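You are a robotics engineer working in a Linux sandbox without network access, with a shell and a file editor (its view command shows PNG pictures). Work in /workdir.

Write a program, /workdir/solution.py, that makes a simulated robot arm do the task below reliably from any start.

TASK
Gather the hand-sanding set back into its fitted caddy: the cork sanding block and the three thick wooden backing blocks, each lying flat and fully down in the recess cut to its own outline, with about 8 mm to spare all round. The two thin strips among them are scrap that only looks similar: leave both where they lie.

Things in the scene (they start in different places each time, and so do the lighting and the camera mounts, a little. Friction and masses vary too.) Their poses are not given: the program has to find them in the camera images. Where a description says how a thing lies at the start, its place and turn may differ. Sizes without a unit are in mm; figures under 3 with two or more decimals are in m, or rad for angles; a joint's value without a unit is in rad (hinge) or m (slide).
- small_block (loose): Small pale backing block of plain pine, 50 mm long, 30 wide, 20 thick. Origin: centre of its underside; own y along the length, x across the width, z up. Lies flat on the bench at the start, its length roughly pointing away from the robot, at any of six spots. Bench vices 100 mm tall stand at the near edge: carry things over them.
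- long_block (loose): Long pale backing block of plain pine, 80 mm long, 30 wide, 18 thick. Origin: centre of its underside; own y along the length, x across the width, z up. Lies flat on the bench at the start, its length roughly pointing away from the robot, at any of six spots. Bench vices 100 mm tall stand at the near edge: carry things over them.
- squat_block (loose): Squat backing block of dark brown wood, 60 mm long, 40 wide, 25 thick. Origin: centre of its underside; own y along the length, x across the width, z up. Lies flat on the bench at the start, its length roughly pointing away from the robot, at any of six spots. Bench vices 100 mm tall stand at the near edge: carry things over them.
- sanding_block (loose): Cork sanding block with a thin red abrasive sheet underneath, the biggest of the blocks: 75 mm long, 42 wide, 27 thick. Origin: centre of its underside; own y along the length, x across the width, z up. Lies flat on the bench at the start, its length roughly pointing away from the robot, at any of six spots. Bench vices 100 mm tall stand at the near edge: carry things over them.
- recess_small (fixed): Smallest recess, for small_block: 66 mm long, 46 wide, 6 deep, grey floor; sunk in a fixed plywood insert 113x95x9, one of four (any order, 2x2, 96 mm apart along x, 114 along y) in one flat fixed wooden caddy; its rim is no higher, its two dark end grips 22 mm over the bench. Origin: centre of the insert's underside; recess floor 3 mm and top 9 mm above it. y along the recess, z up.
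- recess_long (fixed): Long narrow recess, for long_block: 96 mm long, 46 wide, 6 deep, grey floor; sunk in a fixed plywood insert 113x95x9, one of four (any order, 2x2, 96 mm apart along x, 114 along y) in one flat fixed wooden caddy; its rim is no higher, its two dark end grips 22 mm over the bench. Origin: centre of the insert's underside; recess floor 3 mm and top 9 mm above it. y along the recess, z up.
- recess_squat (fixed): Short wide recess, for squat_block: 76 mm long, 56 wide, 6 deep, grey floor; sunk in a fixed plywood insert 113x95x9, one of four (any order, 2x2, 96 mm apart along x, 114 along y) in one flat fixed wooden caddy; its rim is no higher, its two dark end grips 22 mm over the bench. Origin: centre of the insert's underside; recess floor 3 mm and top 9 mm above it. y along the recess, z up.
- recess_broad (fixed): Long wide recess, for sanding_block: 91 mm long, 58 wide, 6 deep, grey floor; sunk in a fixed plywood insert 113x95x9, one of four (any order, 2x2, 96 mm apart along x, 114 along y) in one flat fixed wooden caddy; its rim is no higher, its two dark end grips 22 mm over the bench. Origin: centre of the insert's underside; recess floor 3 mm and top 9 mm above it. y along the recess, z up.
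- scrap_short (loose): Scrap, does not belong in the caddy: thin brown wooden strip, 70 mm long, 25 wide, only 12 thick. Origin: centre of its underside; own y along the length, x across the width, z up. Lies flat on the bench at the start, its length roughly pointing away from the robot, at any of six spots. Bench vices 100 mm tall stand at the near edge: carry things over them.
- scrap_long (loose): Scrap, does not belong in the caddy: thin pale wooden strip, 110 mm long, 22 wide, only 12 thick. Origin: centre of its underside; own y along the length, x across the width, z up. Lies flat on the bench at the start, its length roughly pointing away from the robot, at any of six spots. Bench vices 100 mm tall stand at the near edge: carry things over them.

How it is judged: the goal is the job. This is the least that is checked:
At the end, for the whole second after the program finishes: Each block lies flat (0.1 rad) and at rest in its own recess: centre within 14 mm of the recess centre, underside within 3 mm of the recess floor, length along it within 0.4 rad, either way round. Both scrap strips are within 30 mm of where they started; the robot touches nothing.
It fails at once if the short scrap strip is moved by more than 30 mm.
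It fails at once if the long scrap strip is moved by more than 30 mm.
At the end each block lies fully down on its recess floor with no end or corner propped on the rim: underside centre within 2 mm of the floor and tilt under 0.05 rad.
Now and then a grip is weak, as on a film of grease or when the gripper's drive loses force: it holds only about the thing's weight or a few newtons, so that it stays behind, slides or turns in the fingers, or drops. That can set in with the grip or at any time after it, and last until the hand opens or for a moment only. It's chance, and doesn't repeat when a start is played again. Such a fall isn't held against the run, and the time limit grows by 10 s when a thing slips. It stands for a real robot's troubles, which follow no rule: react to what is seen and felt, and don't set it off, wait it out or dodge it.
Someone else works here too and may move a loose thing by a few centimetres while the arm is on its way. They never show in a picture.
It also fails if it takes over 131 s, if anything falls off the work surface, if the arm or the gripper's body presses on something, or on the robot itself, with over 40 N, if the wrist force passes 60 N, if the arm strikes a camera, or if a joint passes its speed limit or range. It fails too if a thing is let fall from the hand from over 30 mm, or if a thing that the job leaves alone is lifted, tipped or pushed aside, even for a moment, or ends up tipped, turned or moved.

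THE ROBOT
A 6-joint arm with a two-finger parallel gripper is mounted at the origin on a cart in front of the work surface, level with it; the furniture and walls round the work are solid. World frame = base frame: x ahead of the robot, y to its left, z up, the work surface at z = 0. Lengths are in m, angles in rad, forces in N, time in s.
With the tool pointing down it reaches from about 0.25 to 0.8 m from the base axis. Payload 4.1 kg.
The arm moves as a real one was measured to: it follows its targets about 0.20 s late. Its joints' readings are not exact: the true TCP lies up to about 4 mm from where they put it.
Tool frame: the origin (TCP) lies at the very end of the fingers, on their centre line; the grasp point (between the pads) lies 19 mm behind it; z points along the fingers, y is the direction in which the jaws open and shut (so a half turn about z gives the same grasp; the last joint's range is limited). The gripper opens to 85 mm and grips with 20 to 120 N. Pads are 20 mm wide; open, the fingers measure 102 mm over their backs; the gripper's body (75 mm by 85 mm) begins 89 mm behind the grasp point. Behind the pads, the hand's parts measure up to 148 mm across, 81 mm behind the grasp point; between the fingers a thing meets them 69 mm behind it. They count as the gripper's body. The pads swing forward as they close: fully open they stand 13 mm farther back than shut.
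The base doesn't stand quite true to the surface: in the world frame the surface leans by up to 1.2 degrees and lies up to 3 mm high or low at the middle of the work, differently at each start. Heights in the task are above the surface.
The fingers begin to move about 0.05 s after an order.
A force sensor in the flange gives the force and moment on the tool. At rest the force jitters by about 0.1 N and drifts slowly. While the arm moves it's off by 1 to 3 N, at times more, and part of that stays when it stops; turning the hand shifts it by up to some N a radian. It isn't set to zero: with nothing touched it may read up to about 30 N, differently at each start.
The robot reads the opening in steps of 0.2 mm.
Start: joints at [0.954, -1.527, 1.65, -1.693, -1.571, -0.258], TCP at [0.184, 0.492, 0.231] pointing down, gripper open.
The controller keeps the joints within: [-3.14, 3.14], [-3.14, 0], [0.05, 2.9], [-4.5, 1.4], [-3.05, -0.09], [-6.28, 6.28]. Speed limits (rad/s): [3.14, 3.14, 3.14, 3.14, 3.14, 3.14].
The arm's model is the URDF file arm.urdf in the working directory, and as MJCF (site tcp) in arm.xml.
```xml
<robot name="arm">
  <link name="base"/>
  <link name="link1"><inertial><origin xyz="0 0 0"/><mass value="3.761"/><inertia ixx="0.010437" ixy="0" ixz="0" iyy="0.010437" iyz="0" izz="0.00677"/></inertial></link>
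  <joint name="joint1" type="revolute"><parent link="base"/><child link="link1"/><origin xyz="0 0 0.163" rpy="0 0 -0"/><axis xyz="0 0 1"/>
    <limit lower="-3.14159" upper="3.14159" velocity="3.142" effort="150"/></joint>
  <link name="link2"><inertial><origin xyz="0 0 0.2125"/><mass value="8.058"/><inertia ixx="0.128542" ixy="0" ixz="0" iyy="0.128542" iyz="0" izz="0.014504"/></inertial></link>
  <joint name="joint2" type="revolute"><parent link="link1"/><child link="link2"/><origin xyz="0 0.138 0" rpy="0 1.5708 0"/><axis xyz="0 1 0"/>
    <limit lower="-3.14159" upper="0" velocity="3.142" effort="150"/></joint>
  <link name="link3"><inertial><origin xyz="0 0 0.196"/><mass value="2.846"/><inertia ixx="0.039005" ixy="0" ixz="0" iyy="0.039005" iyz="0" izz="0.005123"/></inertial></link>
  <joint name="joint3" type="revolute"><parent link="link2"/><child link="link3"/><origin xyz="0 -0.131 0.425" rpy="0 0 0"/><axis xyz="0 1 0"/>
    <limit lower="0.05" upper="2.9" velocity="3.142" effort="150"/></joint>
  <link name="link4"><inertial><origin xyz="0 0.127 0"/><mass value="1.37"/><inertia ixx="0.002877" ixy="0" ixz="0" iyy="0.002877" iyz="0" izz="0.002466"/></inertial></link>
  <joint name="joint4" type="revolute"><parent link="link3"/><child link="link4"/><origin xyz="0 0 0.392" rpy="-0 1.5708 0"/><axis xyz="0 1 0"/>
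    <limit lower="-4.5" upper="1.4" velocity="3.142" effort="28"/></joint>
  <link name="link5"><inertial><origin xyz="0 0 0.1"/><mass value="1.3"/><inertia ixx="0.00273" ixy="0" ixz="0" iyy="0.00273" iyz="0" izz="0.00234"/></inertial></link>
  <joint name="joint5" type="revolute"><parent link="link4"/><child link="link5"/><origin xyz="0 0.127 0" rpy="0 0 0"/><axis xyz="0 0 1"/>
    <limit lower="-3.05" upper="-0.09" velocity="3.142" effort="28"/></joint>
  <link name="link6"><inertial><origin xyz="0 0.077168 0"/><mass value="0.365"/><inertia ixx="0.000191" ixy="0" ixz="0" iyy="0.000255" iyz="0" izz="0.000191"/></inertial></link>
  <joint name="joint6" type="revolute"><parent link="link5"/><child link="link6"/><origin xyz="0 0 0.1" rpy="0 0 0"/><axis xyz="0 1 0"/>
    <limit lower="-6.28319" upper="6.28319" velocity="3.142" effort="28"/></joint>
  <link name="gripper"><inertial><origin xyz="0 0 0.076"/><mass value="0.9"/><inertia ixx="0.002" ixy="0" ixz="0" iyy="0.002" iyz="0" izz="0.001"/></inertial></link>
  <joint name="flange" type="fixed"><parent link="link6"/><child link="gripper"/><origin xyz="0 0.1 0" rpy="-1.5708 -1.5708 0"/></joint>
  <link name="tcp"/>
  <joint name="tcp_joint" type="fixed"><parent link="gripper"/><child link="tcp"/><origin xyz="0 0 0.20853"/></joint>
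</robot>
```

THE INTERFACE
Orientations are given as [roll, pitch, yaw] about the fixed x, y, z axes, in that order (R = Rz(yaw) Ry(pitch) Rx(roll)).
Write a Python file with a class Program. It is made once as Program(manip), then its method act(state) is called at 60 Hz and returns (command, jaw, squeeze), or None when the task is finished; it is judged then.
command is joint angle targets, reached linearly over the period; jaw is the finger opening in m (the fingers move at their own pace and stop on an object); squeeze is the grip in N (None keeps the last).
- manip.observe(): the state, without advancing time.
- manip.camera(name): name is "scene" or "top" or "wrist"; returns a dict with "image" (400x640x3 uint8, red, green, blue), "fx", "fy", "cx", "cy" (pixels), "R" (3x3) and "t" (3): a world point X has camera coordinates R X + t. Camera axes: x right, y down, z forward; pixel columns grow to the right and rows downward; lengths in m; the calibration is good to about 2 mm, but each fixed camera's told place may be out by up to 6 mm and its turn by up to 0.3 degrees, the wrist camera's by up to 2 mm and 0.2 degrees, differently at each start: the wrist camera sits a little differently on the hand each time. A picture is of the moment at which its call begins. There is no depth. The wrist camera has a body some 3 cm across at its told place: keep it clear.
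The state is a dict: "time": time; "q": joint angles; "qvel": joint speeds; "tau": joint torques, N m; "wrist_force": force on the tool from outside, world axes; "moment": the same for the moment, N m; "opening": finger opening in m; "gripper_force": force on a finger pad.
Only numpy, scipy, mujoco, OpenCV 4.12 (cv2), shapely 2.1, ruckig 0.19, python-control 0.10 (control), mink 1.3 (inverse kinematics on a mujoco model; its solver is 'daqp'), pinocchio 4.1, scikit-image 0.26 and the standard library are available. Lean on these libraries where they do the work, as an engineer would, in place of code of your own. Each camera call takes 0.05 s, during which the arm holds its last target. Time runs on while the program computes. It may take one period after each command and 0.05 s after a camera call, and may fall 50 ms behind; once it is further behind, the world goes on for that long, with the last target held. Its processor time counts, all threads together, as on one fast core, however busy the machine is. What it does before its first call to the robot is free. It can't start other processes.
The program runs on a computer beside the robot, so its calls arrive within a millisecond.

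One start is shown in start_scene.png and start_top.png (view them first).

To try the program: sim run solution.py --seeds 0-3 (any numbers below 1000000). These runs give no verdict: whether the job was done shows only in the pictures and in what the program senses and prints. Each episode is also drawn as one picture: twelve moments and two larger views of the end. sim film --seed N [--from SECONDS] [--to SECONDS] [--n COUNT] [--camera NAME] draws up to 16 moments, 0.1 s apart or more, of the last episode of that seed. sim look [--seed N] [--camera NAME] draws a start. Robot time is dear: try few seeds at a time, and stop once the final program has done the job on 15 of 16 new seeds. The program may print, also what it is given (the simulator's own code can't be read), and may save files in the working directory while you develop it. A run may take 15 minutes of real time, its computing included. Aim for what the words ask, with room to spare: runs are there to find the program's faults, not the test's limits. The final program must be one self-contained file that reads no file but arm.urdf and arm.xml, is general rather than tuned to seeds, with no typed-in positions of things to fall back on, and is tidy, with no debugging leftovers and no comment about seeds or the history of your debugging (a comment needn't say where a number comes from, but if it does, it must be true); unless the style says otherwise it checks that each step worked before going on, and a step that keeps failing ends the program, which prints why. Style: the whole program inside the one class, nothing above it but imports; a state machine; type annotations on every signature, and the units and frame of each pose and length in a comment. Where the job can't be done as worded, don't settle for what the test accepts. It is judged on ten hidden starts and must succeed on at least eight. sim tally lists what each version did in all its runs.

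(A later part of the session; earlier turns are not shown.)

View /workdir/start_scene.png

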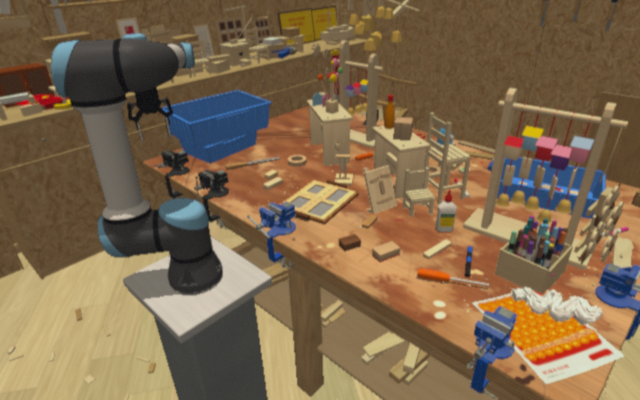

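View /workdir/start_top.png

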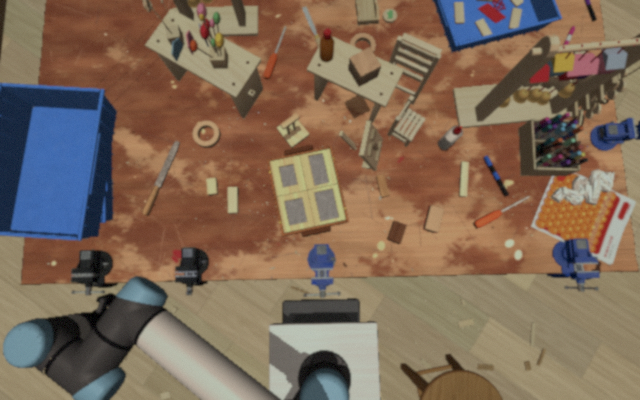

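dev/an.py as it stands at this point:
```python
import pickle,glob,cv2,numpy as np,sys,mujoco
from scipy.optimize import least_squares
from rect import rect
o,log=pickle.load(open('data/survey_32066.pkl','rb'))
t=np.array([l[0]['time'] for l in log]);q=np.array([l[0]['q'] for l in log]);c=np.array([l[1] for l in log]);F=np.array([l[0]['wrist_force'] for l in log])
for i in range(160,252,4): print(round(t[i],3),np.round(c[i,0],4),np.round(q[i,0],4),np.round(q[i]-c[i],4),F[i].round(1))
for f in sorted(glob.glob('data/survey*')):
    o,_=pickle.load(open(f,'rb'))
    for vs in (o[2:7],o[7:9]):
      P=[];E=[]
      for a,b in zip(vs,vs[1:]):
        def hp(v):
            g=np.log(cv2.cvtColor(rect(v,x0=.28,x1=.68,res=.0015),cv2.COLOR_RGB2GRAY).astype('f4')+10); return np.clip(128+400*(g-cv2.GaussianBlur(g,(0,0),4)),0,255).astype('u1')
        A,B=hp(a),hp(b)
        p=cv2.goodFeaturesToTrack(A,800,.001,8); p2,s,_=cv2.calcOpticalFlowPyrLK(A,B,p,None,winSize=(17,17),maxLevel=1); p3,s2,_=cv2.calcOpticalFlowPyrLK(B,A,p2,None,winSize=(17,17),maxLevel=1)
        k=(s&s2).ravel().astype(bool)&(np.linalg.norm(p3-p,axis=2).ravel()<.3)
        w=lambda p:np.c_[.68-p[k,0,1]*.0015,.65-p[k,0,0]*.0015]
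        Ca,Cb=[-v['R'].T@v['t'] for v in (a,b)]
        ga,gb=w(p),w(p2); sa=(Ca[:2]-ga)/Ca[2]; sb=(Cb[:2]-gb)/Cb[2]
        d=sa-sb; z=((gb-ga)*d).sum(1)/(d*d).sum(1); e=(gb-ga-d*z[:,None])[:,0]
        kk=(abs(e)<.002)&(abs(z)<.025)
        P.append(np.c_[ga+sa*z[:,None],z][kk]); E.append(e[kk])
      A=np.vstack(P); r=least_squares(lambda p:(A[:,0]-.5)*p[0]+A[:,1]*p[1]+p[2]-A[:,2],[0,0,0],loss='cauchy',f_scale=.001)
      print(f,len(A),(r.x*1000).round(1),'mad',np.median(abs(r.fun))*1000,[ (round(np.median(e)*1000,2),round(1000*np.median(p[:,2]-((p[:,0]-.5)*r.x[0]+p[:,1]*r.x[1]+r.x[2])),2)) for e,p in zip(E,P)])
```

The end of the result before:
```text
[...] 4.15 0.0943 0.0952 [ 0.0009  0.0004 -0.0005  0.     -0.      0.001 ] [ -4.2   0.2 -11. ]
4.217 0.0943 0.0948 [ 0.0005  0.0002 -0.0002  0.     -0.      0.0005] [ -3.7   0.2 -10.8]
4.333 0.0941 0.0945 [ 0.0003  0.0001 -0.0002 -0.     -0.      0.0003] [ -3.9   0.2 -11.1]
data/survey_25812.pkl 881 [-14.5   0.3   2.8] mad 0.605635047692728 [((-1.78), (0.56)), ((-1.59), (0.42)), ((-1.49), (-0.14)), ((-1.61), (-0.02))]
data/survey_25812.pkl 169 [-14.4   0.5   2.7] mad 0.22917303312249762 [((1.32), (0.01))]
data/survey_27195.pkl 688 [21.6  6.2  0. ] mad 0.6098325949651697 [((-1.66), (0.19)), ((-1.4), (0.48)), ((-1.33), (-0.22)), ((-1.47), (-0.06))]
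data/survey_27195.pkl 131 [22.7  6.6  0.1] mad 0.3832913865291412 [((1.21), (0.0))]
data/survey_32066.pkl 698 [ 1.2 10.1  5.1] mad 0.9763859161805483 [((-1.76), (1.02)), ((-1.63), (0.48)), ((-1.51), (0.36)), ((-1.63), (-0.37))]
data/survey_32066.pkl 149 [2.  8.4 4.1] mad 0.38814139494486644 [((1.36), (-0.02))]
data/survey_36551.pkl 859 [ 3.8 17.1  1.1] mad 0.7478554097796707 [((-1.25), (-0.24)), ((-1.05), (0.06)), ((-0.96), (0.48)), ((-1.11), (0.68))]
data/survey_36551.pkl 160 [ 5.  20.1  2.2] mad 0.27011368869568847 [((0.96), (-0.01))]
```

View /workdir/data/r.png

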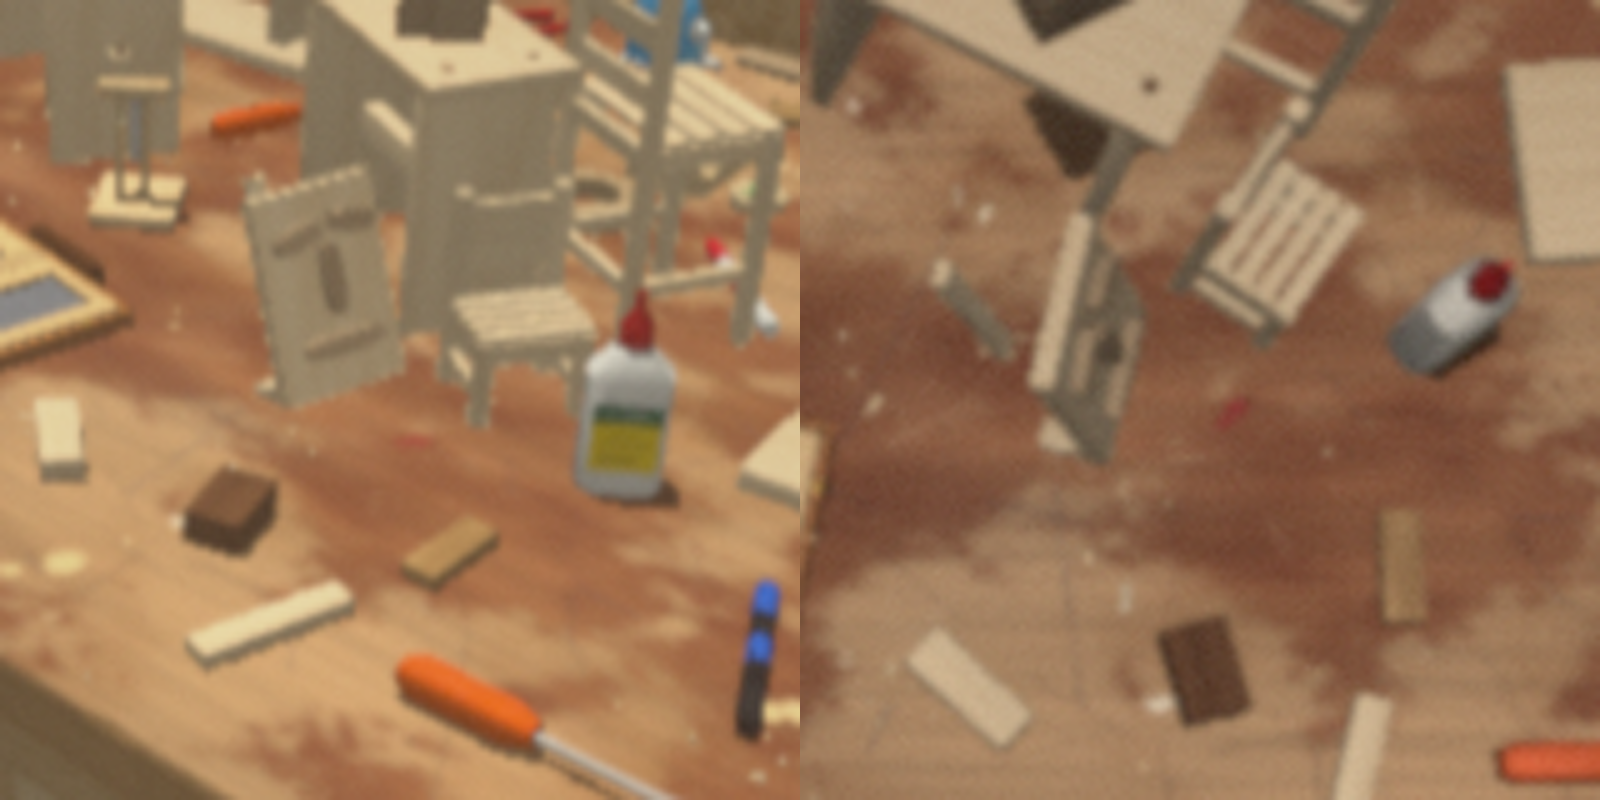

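```bash
cd /workdir; cat > dev/perc.py <<'E'
from __future__ import annotations
import itertools
from dataclasses import dataclass
import cv2, numpy as np
from scipy.optimize import least_squares
from scipy.spatial.transform import Rotation
from shapely import Polygon, Point, MultiPoint

class P:
    SIZES = {"sanding_block": (0.075, 0.042, 0.027), "squat_block": (0.060, 0.040, 0.025), "long_block": (0.080, 0.030, 0.018),
             "small_block": (0.050, 0.030, 0.020), "scrap_short": (0.070, 0.025, 0.012), "scrap_long": (0.110, 0.022, 0.012)}
    @dataclass
    class View:
        image: np.ndarray
        K: np.ndarray
        R: np.ndarray
        centre: np.ndarray
        clear: np.ndarray
        gx: np.ndarray
        gy: np.ndarray
        def project(self, points):
            h = (points - self.centre) @ (self.K @ self.R).T
            return (h[..., :2] / h[..., 2:]).astype(np.float32)
        def on_plane(self, layer, box, z, res):
            x0,x1,y0,y1=box
            H = self.K @ self.R @ np.column_stack([[res,0,0],[0,res,0],np.array([x0,y0,z])-self.centre])
            return cv2.warpPerspective(layer,H,(int((x1-x0)/res),int((y1-y0)/res)),flags=cv2.INTER_LINEAR|cv2.WARP_INVERSE_MAP)
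    def make_view(self,c):
        im=c['image']; K=np.array([[c['fx'],0,c['cx']],[0,c['fy'],c['cy']],[0,0,1]])
        dark=(im.max(2)<26).astype('u1')
        n,lab=cv2.connectedComponents(dark)
        ids=np.unique(lab[-1][dark[-1]>0])
        hand=np.isin(lab,ids).astype('u1')
        for poly in ([(284,226),(286,260),(270,304),(240,290),(272,226)],[(408,226),(410,260),(460,312),(480,280),(420,226)]):
            cv2.fillPoly(hand,[np.array(poly)],1)
        clear=1-cv2.dilate(hand,np.ones((7,7),'u1'))
        lg=np.log(cv2.GaussianBlur(im.astype('f4'),(0,0),.7)+12)
        f=cv2.transform(lg,np.array([[1/3,1/3,1/3],[2,-2,0],[0,2,-2]],'f4'))
        return self.View(im,K,c['R'].copy(),-c['R'].T@c['t'],clear.astype('f4'),cv2.Sobel(f,-1,1,0,scale=1/8),cv2.Sobel(f,-1,0,1,scale=1/8))
    AREA=(0.29,0.72,-0.58,0.62)
    def level(self,views):
        res=.0015; box=self.AREA; maps=[]
        for v in views:
            g=np.log(v.on_plane(cv2.cvtColor(v.image,cv2.COLOR_RGB2GRAY),box,0,res).astype('f4')+10)
            maps.append((np.clip(128+400*(g-cv2.GaussianBlur(g,(0,0),4)),0,255).astype('u1'),cv2.erode((v.on_plane(v.clear,box,0,res)>.99).astype('u1'),np.ones((19,19),'u1'))))
        C=[];G=[]
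        for i in range(len(views)-1):
            (A,ma),(B,mb)=maps[i:i+2]
            p=cv2.goodFeaturesToTrack(A,600,.001,8,mask=ma&mb)
            q,s,_=cv2.calcOpticalFlowPyrLK(A,B,p,None,winSize=(17,17),maxLevel=1)
            r,s2,_=cv2.calcOpticalFlowPyrLK(B,A,q,None,winSize=(17,17),maxLevel=1)
            k=((s&s2)>0).ravel()&(np.linalg.norm(r-p,axis=2).ravel()<.3)
            g=np.concatenate([p,q],1)[k]*res+[box[0],box[2]]
            G.append(np.pad(g,((0,0),(0,0),(0,1)))); C.append(np.broadcast_to([views[i].centre,views[i+1].centre],(k.sum(),2,3)))
        C=np.vstack(C);rays=np.vstack(G)-C
        def gap(x):
            d=rays@Rotation.from_euler('z',x[3]).as_matrix().T; n=np.array([-x[0],-x[1],1])
            g=C+d*((x[2]-C@n)/(d@n))[...,None]
            return (g[:,0,:2]-g[:,1,:2]).ravel()
        r=least_squares(gap,np.zeros(4),loss='soft_l1',f_scale=.0005)
        r=least_squares(gap,r.x,loss='cauchy',f_scale=.0003)
        x=r.x
        self.bR=Rotation.from_rotvec([x[1],-x[0],0]).as_matrix(); self.bo=np.array([0,0,x[2]]); self.tw=Rotation.from_euler('z',x[3]).as_matrix()
        return x,np.median(abs(r.fun)),len(C)
    def to_bench(self,v):
        v.R=v.R@self.tw.T@self.bR; v.centre=(v.centre-self.bo)@self.bR
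    def edge_field(self,views,box,z,res):
        tot=0;w=0
        for v in views:
            lg=np.log(v.on_plane(v.image,box,z,res).astype('f4')+12)
            f=cv2.transform(cv2.GaussianBlur(lg,(0,0),.8),np.array([[1/3,1/3,1/3],[2,-2,0],[0,2,-2]],'f4'))
            gx,gy=cv2.Sobel(f,-1,1,0,scale=1/8),cv2.Sobel(f,-1,0,1,scale=1/8)
            one=np.ones((1,3),'f4')
            a,b,c=[cv2.transform(m,one) for m in (gx*gx,gy*gy,gx*gy)]
            ok=cv2.erode(v.on_plane(v.clear,box,z,res),np.ones((5,5),'u1'))
            m=np.sqrt(a+b)+1e-6
            tot=tot+np.dstack([a-b,2*c])*(ok/(m*(m+.04)))[...,None]; w=w+ok
        return tot/np.maximum(w,min(2,len(views)))[...,None]
    def candidates(self,field,size,box,res,n,allowed=None):
        L,W,H=size; r=int(np.hypot(L,W)/2/res)+3
        X,Y=np.meshgrid(*[np.arange(-r,r+1)*res]*2)
        best=np.full(field.shape[:2],-1,'f4'); arg=np.zeros_like(best)
        for yaw in np.radians(np.arange(-90,90,6)):
            u=abs(X*np.cos(yaw)+Y*np.sin(yaw)); v=abs(Y*np.cos(yaw)-X*np.sin(yaw))
            ends=np.exp(-((u-L/2)/res)**2)*(v<W/2); sides=np.exp(-((v-W/2)/res)**2)*(u<L/2)
            k=(ends/ends.sum()*.4-sides/sides.sum()*.6).astype('f4')
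            s=cv2.filter2D(field@np.array([np.cos(2*yaw),np.sin(2*yaw)],'f4'),-1,k,borderType=cv2.BORDER_CONSTANT)
            arg[s>best]=yaw; best=np.maximum(best,s)
        if allowed is not None: best[~allowed]=-1
        out=[]
        for _ in range(n):
            _,s,_,(i,j)=cv2.minMaxLoc(best)
            out.append((np.array([box[0]+i*res,box[2]+j*res,H/2,0,0,arg[j,i]]),s))
            cv2.circle(best,(i,j),int(.012/res),-1,-1)
        return out
    EDGES=[(a,(b,sb),(c,sc)) for a,b,c in((0,1,2),(1,0,2),(2,0,1)) for sc in(1,-1) for sb in (1,-1)]
    def edge_response(self,size,poses,v):
        half=np.array(size)/2
        Rs=Rotation.from_euler('xyz',poses[:,3:]).as_matrix()
        eye=(v.centre-poses[0,:3])@Rs[0]
        pts=np.zeros((12,12,3)); w=np.zeros(12)
        for e,(a,(b,sb),(c,sc)) in enumerate(self.EDGES):
            pts[e,:,a]=np.linspace(-.88,.88,12); pts[e,:,b]=sb; pts[e,:,c]=sc
            if sb*eye[b]>half[b] or sc*eye[c]>half[c]: w[e]=np.sqrt(size[a])*(1 if (c,sc)==(2,1) else .4)
        px=v.project((pts*half).reshape(-1,3)@Rs.transpose(0,2,1)+poses[:,None,:3])
        ok=cv2.remap(v.clear,px[:1],None,cv2.INTER_LINEAR).reshape(12,3,4).min(2)
        gx,gy=[cv2.remap(g,px,None,cv2.INTER_LINEAR).reshape(-1,12,3,4,3).mean(3) for g in (v.gx,v.gy)]
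        px=px.reshape(-1,12,12,2); t=px[:,:,-1]-px[:,:,0]; t/=np.linalg.norm(t,axis=2,keepdims=True)+1e-6
        tx,ty=t[...,0,None,None],t[...,1,None,None]
        n=np.linalg.norm(gy*tx-gx*ty,axis=3); al=np.linalg.norm(gx*tx+gy*ty,axis=3)
        resp=np.maximum(n-al,0)/(n+.04)
        return resp,ok*w[:,None]
    def refine(self,size,pose,views,steps,rounds=6):
        free=np.nonzero(steps)[0]
        grid=np.zeros((3**len(free),6)); grid[:,free]=list(itertools.product((0,-1,1),repeat=len(free)))
        steps=np.array(steps,float)
        for _ in range(rounds):
            poses=pose+grid*steps
            s=sum((r*w).sum((1,2)) for r,w in (self.edge_response(size,poses,v) for v in views))
            pose=poses[np.argmax(s)]; steps*=.65
        rw=[self.edge_response(size,pose[None],v) for v in views]
        num=sum((r[0]*w).sum(1) for r,w in rw); den=sum(w.sum(1) for r,w in rw)
        top=(num/(den+1e-6))[[0,1,4,5]]
        return pose,num.sum()/(den.sum()+1e-6),top
    def colour(self,size,pose,views):
        g=np.array([[a,b,1] for a in np.linspace(-.8,.8,7) for b in (-.6,0,.6)])*size/2
        pts=Rotation.from_euler('xyz',pose[3:]).apply(g)+pose[:3]; cs=[]
        for v in views:
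            px=v.project(pts)[None]; ok=cv2.remap(v.clear,px,None,1)[0]>.99
            cs.append(cv2.remap(v.image,px,None,1)[0][ok])
        cs=np.vstack(cs).astype(float)
        if not len(cs): return np.zeros(3)
        s=cs.sum(1); return np.median(cs[s>=np.percentile(s,60)],0)
if __name__=='__main__':
    import pickle,glob,time
    np.set_printoptions(precision=3,suppress=True,linewidth=200)
    cv2.setNumThreads(1)
    for f in sorted(glob.glob('data/survey*')):
        o,_=pickle.load(open(f,'rb')); p=P(); t=time.process_time()
        vs=[p.make_view(c) for c in o[2:7]]
        print(f,p.level(vs),time.process_time()-t)
        for v in vs: p.to_bench(v)
        res=.002
        for n,size in p.SIZES.items():
            t=time.process_time()
            F=p.edge_field(vs,p.AREA,size[2],res); cs=p.candidates(F,size,p.AREA,res,5); t1=time.process_time()
            print(n,t1-t)
            for pose,s in cs:
                near=sorted(vs,key=lambda v:np.linalg.norm(v.centre-pose[:3]))[:3]
                po,q,top=p.refine(size,pose,near,[.0012,.0012,.001,0,0,.03])
                print('   ',round(s,2),(po[:3]*1000-[0,0,size[2]*500]).round(1),round(po[5],2),round(q,2),top.round(2),p.colour(np.array(size),po,near))
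            print('  ',time.process_time()-t1)
E
python dev/perc.py
```

```text
data/survey_25812.pkl (array([-0.015,  0.   ,  0.01 , -0.009]), np.float64(0.00019443206344006703), 1191) 0.3084219829999999
sanding_block 0.32731782900000006
    0.58 [ 433.7 -417.4   -1.2] -0.39 0.67 [0.78 0.59 0.7  0.78] [248. 227. 163.]
    0.43 [628.  188.1  -2.2] 0.18 0.44 [0.14 0.74 0.8  0.73] [193. 185. 172.]
    0.37 [ 457.1 -246.7   -2.6] 0.57 0.48 [0.6  0.63 0.06 0.63] [170. 109.  69.]
    0.35 [ 443.9 -255.2   -2.6] 0.57 0.46 [0.54 0.57 0.68 0.06] [165. 108.  67.]
    0.35 [ 678.8 -406.1   -1.6] -0.95 0.46 [0.55 0.59 0.52 0.2 ] [144.5 135.5 112.5]
   0.20268122899999996
squat_block 0.40149911100000013
    0.61 [ 451.1 -251.1   -2.6] 0.57 0.71 [0.73 0.76 0.74 0.63] [163. 103.  65.]
    0.5 [ 427.7 -414.9    2. ] -0.37 0.55 [0.83 0.58 0.01 0.8 ] [248. 226. 164.]
    0.49 [ 439.5 -420.     1.4] -0.39 0.5 [0.82 0.6  0.74 0.02] [248.5 227.  164. ]
    0.4 [ 597.7 -244.    -2.6] 0.19 0.44 [0.38 0.73 0.68 0.54] [254.  249.  206.5]
    0.4 [344.3 420.6  -2.6] -0.01 0.5 [0.49 0.65 0.62 0.22] [144. 131. 113.]
   0.19408027900000002
long_block 0.302480235
    0.7 [555.6 398.5  -0.8] 0.46 0.74 [0.87 0.83 0.74 0.75] [254.  248.5 213. ]
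    0.48 [ 602.6 -523.5   -1.5] 0.48 0.49 [0.55 0.83 0.59 0.24] [ 65. 120. 209.]
    0.44 [ 617.6 -245.3    0.1] 0.2 0.49 [0.52 0.69 0.2  0.77] [254. 248. 204.]
    0.4 [ 551.1 -544.8    1.8] 0.36 0.39 [0.4  0.78 0.23 0.48] [ 98. 116.  88.]
    0.39 [ 588.1 -250.9    1.4] 0.22 0.46 [0.54 0.6  0.83 0.12] [254.  248.5 204. ]
   0.1946398760000001
small_block 0.25056423200000033
    0.78 [ 602.9 -247.8   -0.6] 0.22 0.74 [0.83 0.85 0.82 0.77] [254.  249.  206.5]
    0.53 [542.5 391.7  -2.2] 0.46 0.59 [0.88 0.82 0.   0.73] [254. 248. 212.]
    0.49 [568.3 404.5  -1.6] 0.46 0.56 [0.85 0.81 0.73 0.  ] [254.  248.  212.5]
    0.41 [ 613.1 -516.3   -1.4] 0.46 0.39 [0.6  0.8  0.22 0.25] [ 60. 110. 160.]
    0.4 [ 460.5 -511.2   -0.6] -1.57 0.48 [0.81 0.82 0.   0.2 ] [254. 141.  72.]
   0.22522834999999963
scrap_short 0.4489164250000002
    0.48 [528.   36.1   2. ] 0.19 0.62 [0.75 0.87 0.   0.8 ] [254.  246.5 183.5]
    0.48 [552.5 397.8   2.6] 0.47 0.56 [0.73 0.65 0.01 0.81] [254. 249. 213.]
    0.47 [ 432.7 -158.9   -1.1] 0.26 0.56 [0.6  0.56 0.51 0.53] [236.  185.  113.5]
    0.46 [634.  336.9  -0. ] 0.07 0.58 [0.79 0.78 0.73 0.  ] [255. 251. 222.]
    0.46 [635.7 179.1  -1. ] 0.19 0.4 [0.01 0.81 0.77 0.71] [195. 187. 175.]
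   0.20836426400000008
scrap_long 0.31705815099999946
    0.69 [613.1 335.8   0.2] 0.05 0.74 [0.85 0.84 0.77 0.76] [255. 251. 221.]
    0.6 [547.3  40.8   2.6] 0.21 0.68 [0.7  0.8  0.41 0.84] [254. 246. 182.]
    0.59 [533.1 107.9   2.6] 0.2 0.63 [0.61 0.69 0.62 0.85] [255. 252. 200.]
    0.57 [ 561.5 -549.5    0.5] 0.42 0.53 [0.79 0.84 0.51 0.23] [61. 82. 97.]
    0.56 [625.  229.6   2.6] 0.2 0.53 [0.86 0.57 0.75 0.37] [254. 253. 206.]
   0.24857316300000054
data/survey_27195.pkl (array([ 0.021,  0.006, -0.011, -0.008]), np.float64(0.00019514385730862865), 898) 0.25022701999999963
sanding_block 0.28296989299999975
    0.49 [ 408.6 -234.6   -1.3] -0.0 0.54 [0.68 0.45 0.42 0.63] [249.  232.  177.5]
    0.42 [623.7  40.9   1.2] -0.02 0.45 [0.67 0.35 0.77 0.74] [205. 209. 199.]
    0.37 [519.6 348.   -2.6] -0.06 0.44 [0.4  0.61 0.77 0.22] [163. 107.  68.]
    0.36 [622.9  27.4   1.6] -0.04 0.35 [0.05 0.43 0.75 0.68] [209.5 214.5 197. ]
    0.35 [337.9 420.4  -2.5] -0.03 0.46 [0.43 0.48 0.57 0.27] [231.5 172.5 128. ]
   0.1993621179999998
squat_block 0.41199012199999974
    0.56 [525.2 347.2  -0.8] -0.06 0.62 [0.56 0.73 0.72 0.54] [160. 104.  67.]
    0.42 [ 400.8 -234.6    1.2] 0.02 0.46 [0.68 0.5  0.   0.66] [249. 233. 178.]
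    0.41 [512.4  47.6   1.7] -0.04 0.47 [0.53 0.35 0.69 0.62] [204. 209. 199.]
    0.4 [340.5 421.7  -2.6] 0.05 0.5 [0.5  0.69 0.45 0.32] [223.5 172.  134.5]
    0.39 [ 413.8 -234.1    0.9] 0.0 0.44 [0.69 0.46 0.57 0.01] [249. 232. 177.]
   0.23453377600000014
long_block 0.28909548399999974
    0.68 [364.1 285.   -0.3] 0.27 0.76 [0.81 0.82 0.85 0.68] [255. 252. 231.]
    0.46 [ 604.  -523.5   -2.2] 0.5 0.48 [0.5  0.79 0.66 0.18] [ 68. 129. 223.]
    0.39 [504.1 175.3  -2.6] -0.04 0.52 [0.74 0.59 0.   0.75] [254. 246. 189.]
    0.38 [633.2 148.3   1.1] -0.04 0.38 [0.71 0.04 0.8  0.04] [215. 219. 209.]
    0.37 [ 551.5 -543.9    0.8] 0.35 0.38 [0.33 0.79 0.33 0.46] [155. 128.  90.]
   0.1974760610000006
small_block 0.24336061599999947
    0.52 [378.4 289.3  -1.9] 0.26 0.6 [0.83 0.81 0.85 0.  ] [254. 252. 230.]
    0.51 [349.7 281.   -1.7] 0.27 0.54 [0.82 0.82 0.01 0.69] [255. 252. 232.]
    0.48 [ 525.6 -357.1   -1.2] -0.08 0.54 [0.56 0.57 0.64 0.6 ] [254. 251. 218.]
    0.38 [ 612.  -513.5   -0.6] 0.44 0.4 [0.47 0.78 0.25 0.27] [ 73. 118. 188.]
    0.37 [ 422.7 -440.    -2.3] -1.22 0.48 [0.85 0.62 0.01 0.39] [254. 154.  78.]
   0.20354976800000024
scrap_short 0.38153794900000015
    0.52 [ 411.6 -302.8   -2.3] -0.05 0.63 [0.69 0.64 0.52 0.62] [236. 191. 120.]
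    0.5 [499.1 176.3   2.6] -0.03 0.63 [0.81 0.76 0.13 0.8 ] [253. 242. 180.]
    0.47 [ 567.5 -210.9   -0.7] -0.28 0.52 [0.79 0.81 0.76 0.  ] [254. 251. 228.]
    0.46 [368.  288.3   2.6] 0.27 0.54 [0.71 0.49 0.87 0.  ] [255. 252. 231.]
    0.46 [630.5  53.6  -0.9] -0.04 0.44 [0.83 0.02 0.76 0.68] [204. 209. 198.]
   0.19358480100000008
scrap_long 0.3296304690000005
    0.67 [ 547.2 -205.2   -0.5] -0.27 0.74 [0.79 0.83 0.79 0.7 ] [254. 252. 229.]
    0.55 [519.7 175.    2.6] -0.05 0.66 [0.7  0.68 0.52 0.78] [254. 247. 192.]
    0.55 [ 561.6 -550.    -1.8] 0.42 0.52 [0.76 0.82 0.51 0.22] [ 60.  71. 119.]
    0.54 [517.5 105.4   2.6] -0.03 0.63 [0.65 0.68 0.54 0.81] [254.5 249.5 199. ]
    0.52 [631.9  78.3   2.6] -0.04 0.56 [0.64 0.65 0.83 0.62] [254.  248.  195.5]
   0.19537235600000002
data/survey_32066.pkl (array([ 0.001,  0.01 ,  0.004, -0.009]), np.float64(0.0002597514659976319), 981) 0.23231157799999913
sanding_block 0.2923210179999991
    0.72 [506.9 387.   -0.5] 0.21 0.73 [0.85 0.82 0.78 0.73] [249.5 235.5 185.5]
    0.41 [ 469.9 -232.9   -2.6] 0.28 0.52 [0.63 0.59 0.75 0.24] [149.  98.  65.]
    0.4 [484.4 174.9  -1.3] -0.2 0.43 [0.31 0.37 0.7  0.73] [178. 181. 179.]
    0.38 [422.3 454.8  -2.5] 0.33 0.37 [0.54 0.53 0.66 0.09] [254. 251. 225.]
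    0.37 [445.6 459.8  -2.6] 0.25 0.4 [0.58 0.43 0.21 0.73] [255. 252. 227.]
   0.223744571000001
squat_block 0.45544128800000117
    0.65 [ 478.2 -230.1   -1.8] 0.27 0.73 [0.73 0.78 0.82 0.71] [147.  96.  63.]
    0.59 [501.2 385.6   2.2] 0.22 0.59 [0.85 0.83 0.   0.72] [249.5 235.5 186. ]
    0.57 [514.  388.6   2.2] 0.23 0.56 [0.85 0.81 0.8  0.  ] [249.  235.  185.5]
    0.48 [431.3 457.9  -1.6] 0.35 0.41 [0.64 0.56 0.69 0.16] [255. 252. 227.]
    0.44 [592.5 155.9  -1.9] -0.2 0.54 [0.44 0.73 0.8  0.74] [181.5 184.  182. ]
   0.25059663699999923
long_block 0.3709082299999995
    0.66 [466.9 -87.   -0.6] 0.84 0.67 [0.7  0.78 0.73 0.67] [254. 250. 225.]
    0.44 [446.9 471.   -1. ] 0.25 0.51 [0.58 0.52 0.14 0.8 ] [255. 252. 227.]
    0.44 [ 602.1 -520.1   -1.2] 0.42 0.47 [0.37 0.82 0.56 0.33] [ 70. 127. 218.]
    0.43 [420.1 464.5  -1.4] 0.25 0.49 [0.63 0.52 0.84 0.12] [255. 252. 227.]
    0.43 [505.8 396.    2.6] 0.2 0.43 [0.67 0.07 0.78 0.62] [250.  236.5 188. ]
   0.25532643999999927
small_block 0.3020574260000011
    0.76 [432.9 466.    0.1] 0.25 0.78 [0.88 0.83 0.83 0.79] [255. 252. 229.]
    0.47 [476.8 -75.7  -1.7] 0.82 0.55 [0.71 0.78 0.73 0.  ] [254. 250. 227.]
    0.46 [456.7 -98.2  -2.2] 0.84 0.5 [0.68 0.78 0.01 0.67] [254. 249. 224.]
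    0.41 [506.7 173.   -2.6] 1.36 0.44 [0.23 0.8  0.44 0.68] [180. 183. 181.]
    0.39 [ 613.7 -514.    -2.6] 0.39 0.42 [0.42 0.8  0.23 0.28] [ 71. 116. 202.]
   0.24767269599999864
scrap_short 0.5003136000000001
    0.65 [ 545.5 -354.1   -0.2] -0.0 0.69 [0.78 0.73 0.72 0.72] [231. 187. 120.]
    0.52 [646.5 158.7   2.6] 1.37 0.51 [0.52 0.83 0.81 0.24] [254. 249. 203.]
    0.48 [438.4  55.5   1.9] -0.2 0.63 [0.77 0.84 0.   0.84] [253. 245. 192.]
    0.46 [627.2 185.5   2.5] -0.2 0.49 [0.87 0.59 0.86 0.  ] [254. 248. 201.]
    0.45 [424.5 466.5   2.6] 0.24 0.45 [0.47 0.45 0.88 0.24] [255. 252. 228.]
   0.25636514199999993
scrap_long 0.4217066669999987
    0.64 [ 411.1 -319.8    0.6] -0.27 0.73 [0.77 0.75 0.8  0.71] [254. 250. 227.]
    0.59 [458.8  51.5   2.6] -0.21 0.66 [0.71 0.71 0.37 0.85] [253.  244.  190.5]
    0.59 [493.2 215.8   2.6] -0.19 0.64 [0.85 0.65 0.37 0.8 ] [255. 252. 213.]
    0.56 [ 563.  -550.2   -2.6] 0.42 0.52 [0.76 0.81 0.53 0.22] [ 56.5  84.5 172. ]
    0.56 [571.5  24.8   1.6] -0.19 0.62 [0.75 0.86 0.74 0.4 ] [254. 246. 195.]
   0.26173343399999993
data/survey_36551.pkl (array([ 0.004,  0.017, -0.001, -0.006]), np.float64(0.0002272273448441775), 1156) 0.2792866499999995
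sanding_block 0.3411464070000001
    0.71 [ 591.3 -259.3   -1.1] 0.35 0.71 [0.75 0.85 0.82 0.81] [246. 226. 168.]
    0.5 [481.8 384.9   2.6] -0.15 0.56 [0.45 0.75 0.47 0.57] [254. 250. 223.]
    0.4 [505.3 462.1  -1.3] 0.32 0.41 [0.32 0.64 0.37 0.54] [159. 101.  65.]
    0.4 [479.8 371.7   2.2] -0.15 0.43 [0.4  0.5  0.52 0.62] [254. 249. 219.]
    0.37 [552.3 118.5  -2.6] -0.17 0.4 [0.17 0.42 0.74 0.75] [184.  181.5 178. ]
   0.23817717699999896
squat_block 0.45485360500000027
    0.59 [507.3 463.2  -0.9] 0.22 0.67 [0.56 0.8  0.67 0.71] [156.5 101.   64. ]
    0.56 [ 586.1 -262.     1.5] 0.34 0.6 [0.77 0.87 0.   0.81] [245. 225. 167.]
    0.55 [ 597.4 -257.5    1.9] 0.33 0.58 [0.75 0.86 0.82 0.  ] [245.  225.5 166.5]
    0.44 [505.6 422.   -0. ] 0.18 0.4 [0.74 0.36 0.41 0.51] [201.  125.   79.5]
    0.42 [658.5  96.5   1.3] -0.15 0.39 [0.41 0.48 0.7  0.62] [191.  188.5 186. ]
   0.23271257500000075
long_block 0.3319104599999996
    0.77 [484.1 390.6  -0.5] -0.15 0.83 [0.89 0.88 0.83 0.85] [254. 251. 225.]
    0.46 [684.6 293.   -1.6] 0.71 0.65 [0.83 0.29 0.75 0.8 ] [255.  253.  226.5]
    0.46 [ 594.6 -261.8   -2.6] 0.34 0.52 [0.32 0.38 0.79 0.82] [244. 224. 165.]
    0.45 [482.1 381.    1.6] -0.19 0.51 [0.13 0.55 0.67 0.76] [254. 249. 222.]
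    0.4 [ 602.3 -520.    -1. ] 0.48 0.44 [0.35 0.82 0.47 0.23] [ 66. 124. 231.]
   0.25689134300000127
small_block 0.29587550100000115
    0.64 [ 408.2 -289.2   -1.2] -0.18 0.67 [0.77 0.76 0.77 0.67] [253. 248. 207.]
    0.55 [499.  388.1  -1.9] -0.16 0.58 [0.89 0.86 0.84 0.  ] [254. 250. 224.]
    0.55 [469.5 392.9  -1.8] -0.15 0.65 [0.88 0.88 0.   0.84] [254. 251. 227.]
    0.42 [504.6 459.9   0.1] 0.21 0.51 [0.26 0.83 0.   0.85] [156.   99.5  64. ]
    0.38 [503.8 420.4  -2.6] -0.17 0.39 [0.32 0.79 0.19 0.39] [201. 125.  80.]
   0.24997666499999838
scrap_short 0.4479597430000002
    0.62 [ 621.  -332.5   -1. ] -0.04 0.7 [0.79 0.81 0.62 0.76] [229. 179. 111.]
    0.51 [479.7 393.    2.6] -0.16 0.6 [0.73 0.72 0.   0.89] [254. 251. 227.]
    0.48 [489.4 391.5   2.6] -0.16 0.55 [0.74 0.72 0.88 0.01] [254. 251. 227.]
    0.46 [511.7  -5.5   1.2] -0.17 0.61 [0.72 0.86 0.   0.79] [254. 249. 198.]
    0.45 [ 491.5 -362.    -1.5] 0.06 0.55 [0.73 0.76 0.77 0.06] [253. 249. 220.]
   0.2194709760000002
scrap_long 0.33603778199999823
    0.65 [ 471.5 -362.6   -0. ] 0.06 0.73 [0.78 0.79 0.81 0.65] [253. 249. 220.]
    0.56 [561.1 157.4   1.6] -0.15 0.64 [0.85 0.64 0.35 0.8 ] [254.5 251.  203.5]
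    0.56 [531.8  -8.7   2.6] -0.18 0.66 [0.64 0.77 0.46 0.79] [254. 249. 198.]
    0.55 [ 563.5 -550.4   -2.6] 0.38 0.52 [0.74 0.78 0.48 0.3 ] [ 64.   95.5 184. ]
    0.55 [544.2  60.    2.6] -0.17 0.68 [0.71 0.75 0.53 0.85] [254. 251. 206.]
   0.2034728930000007
```

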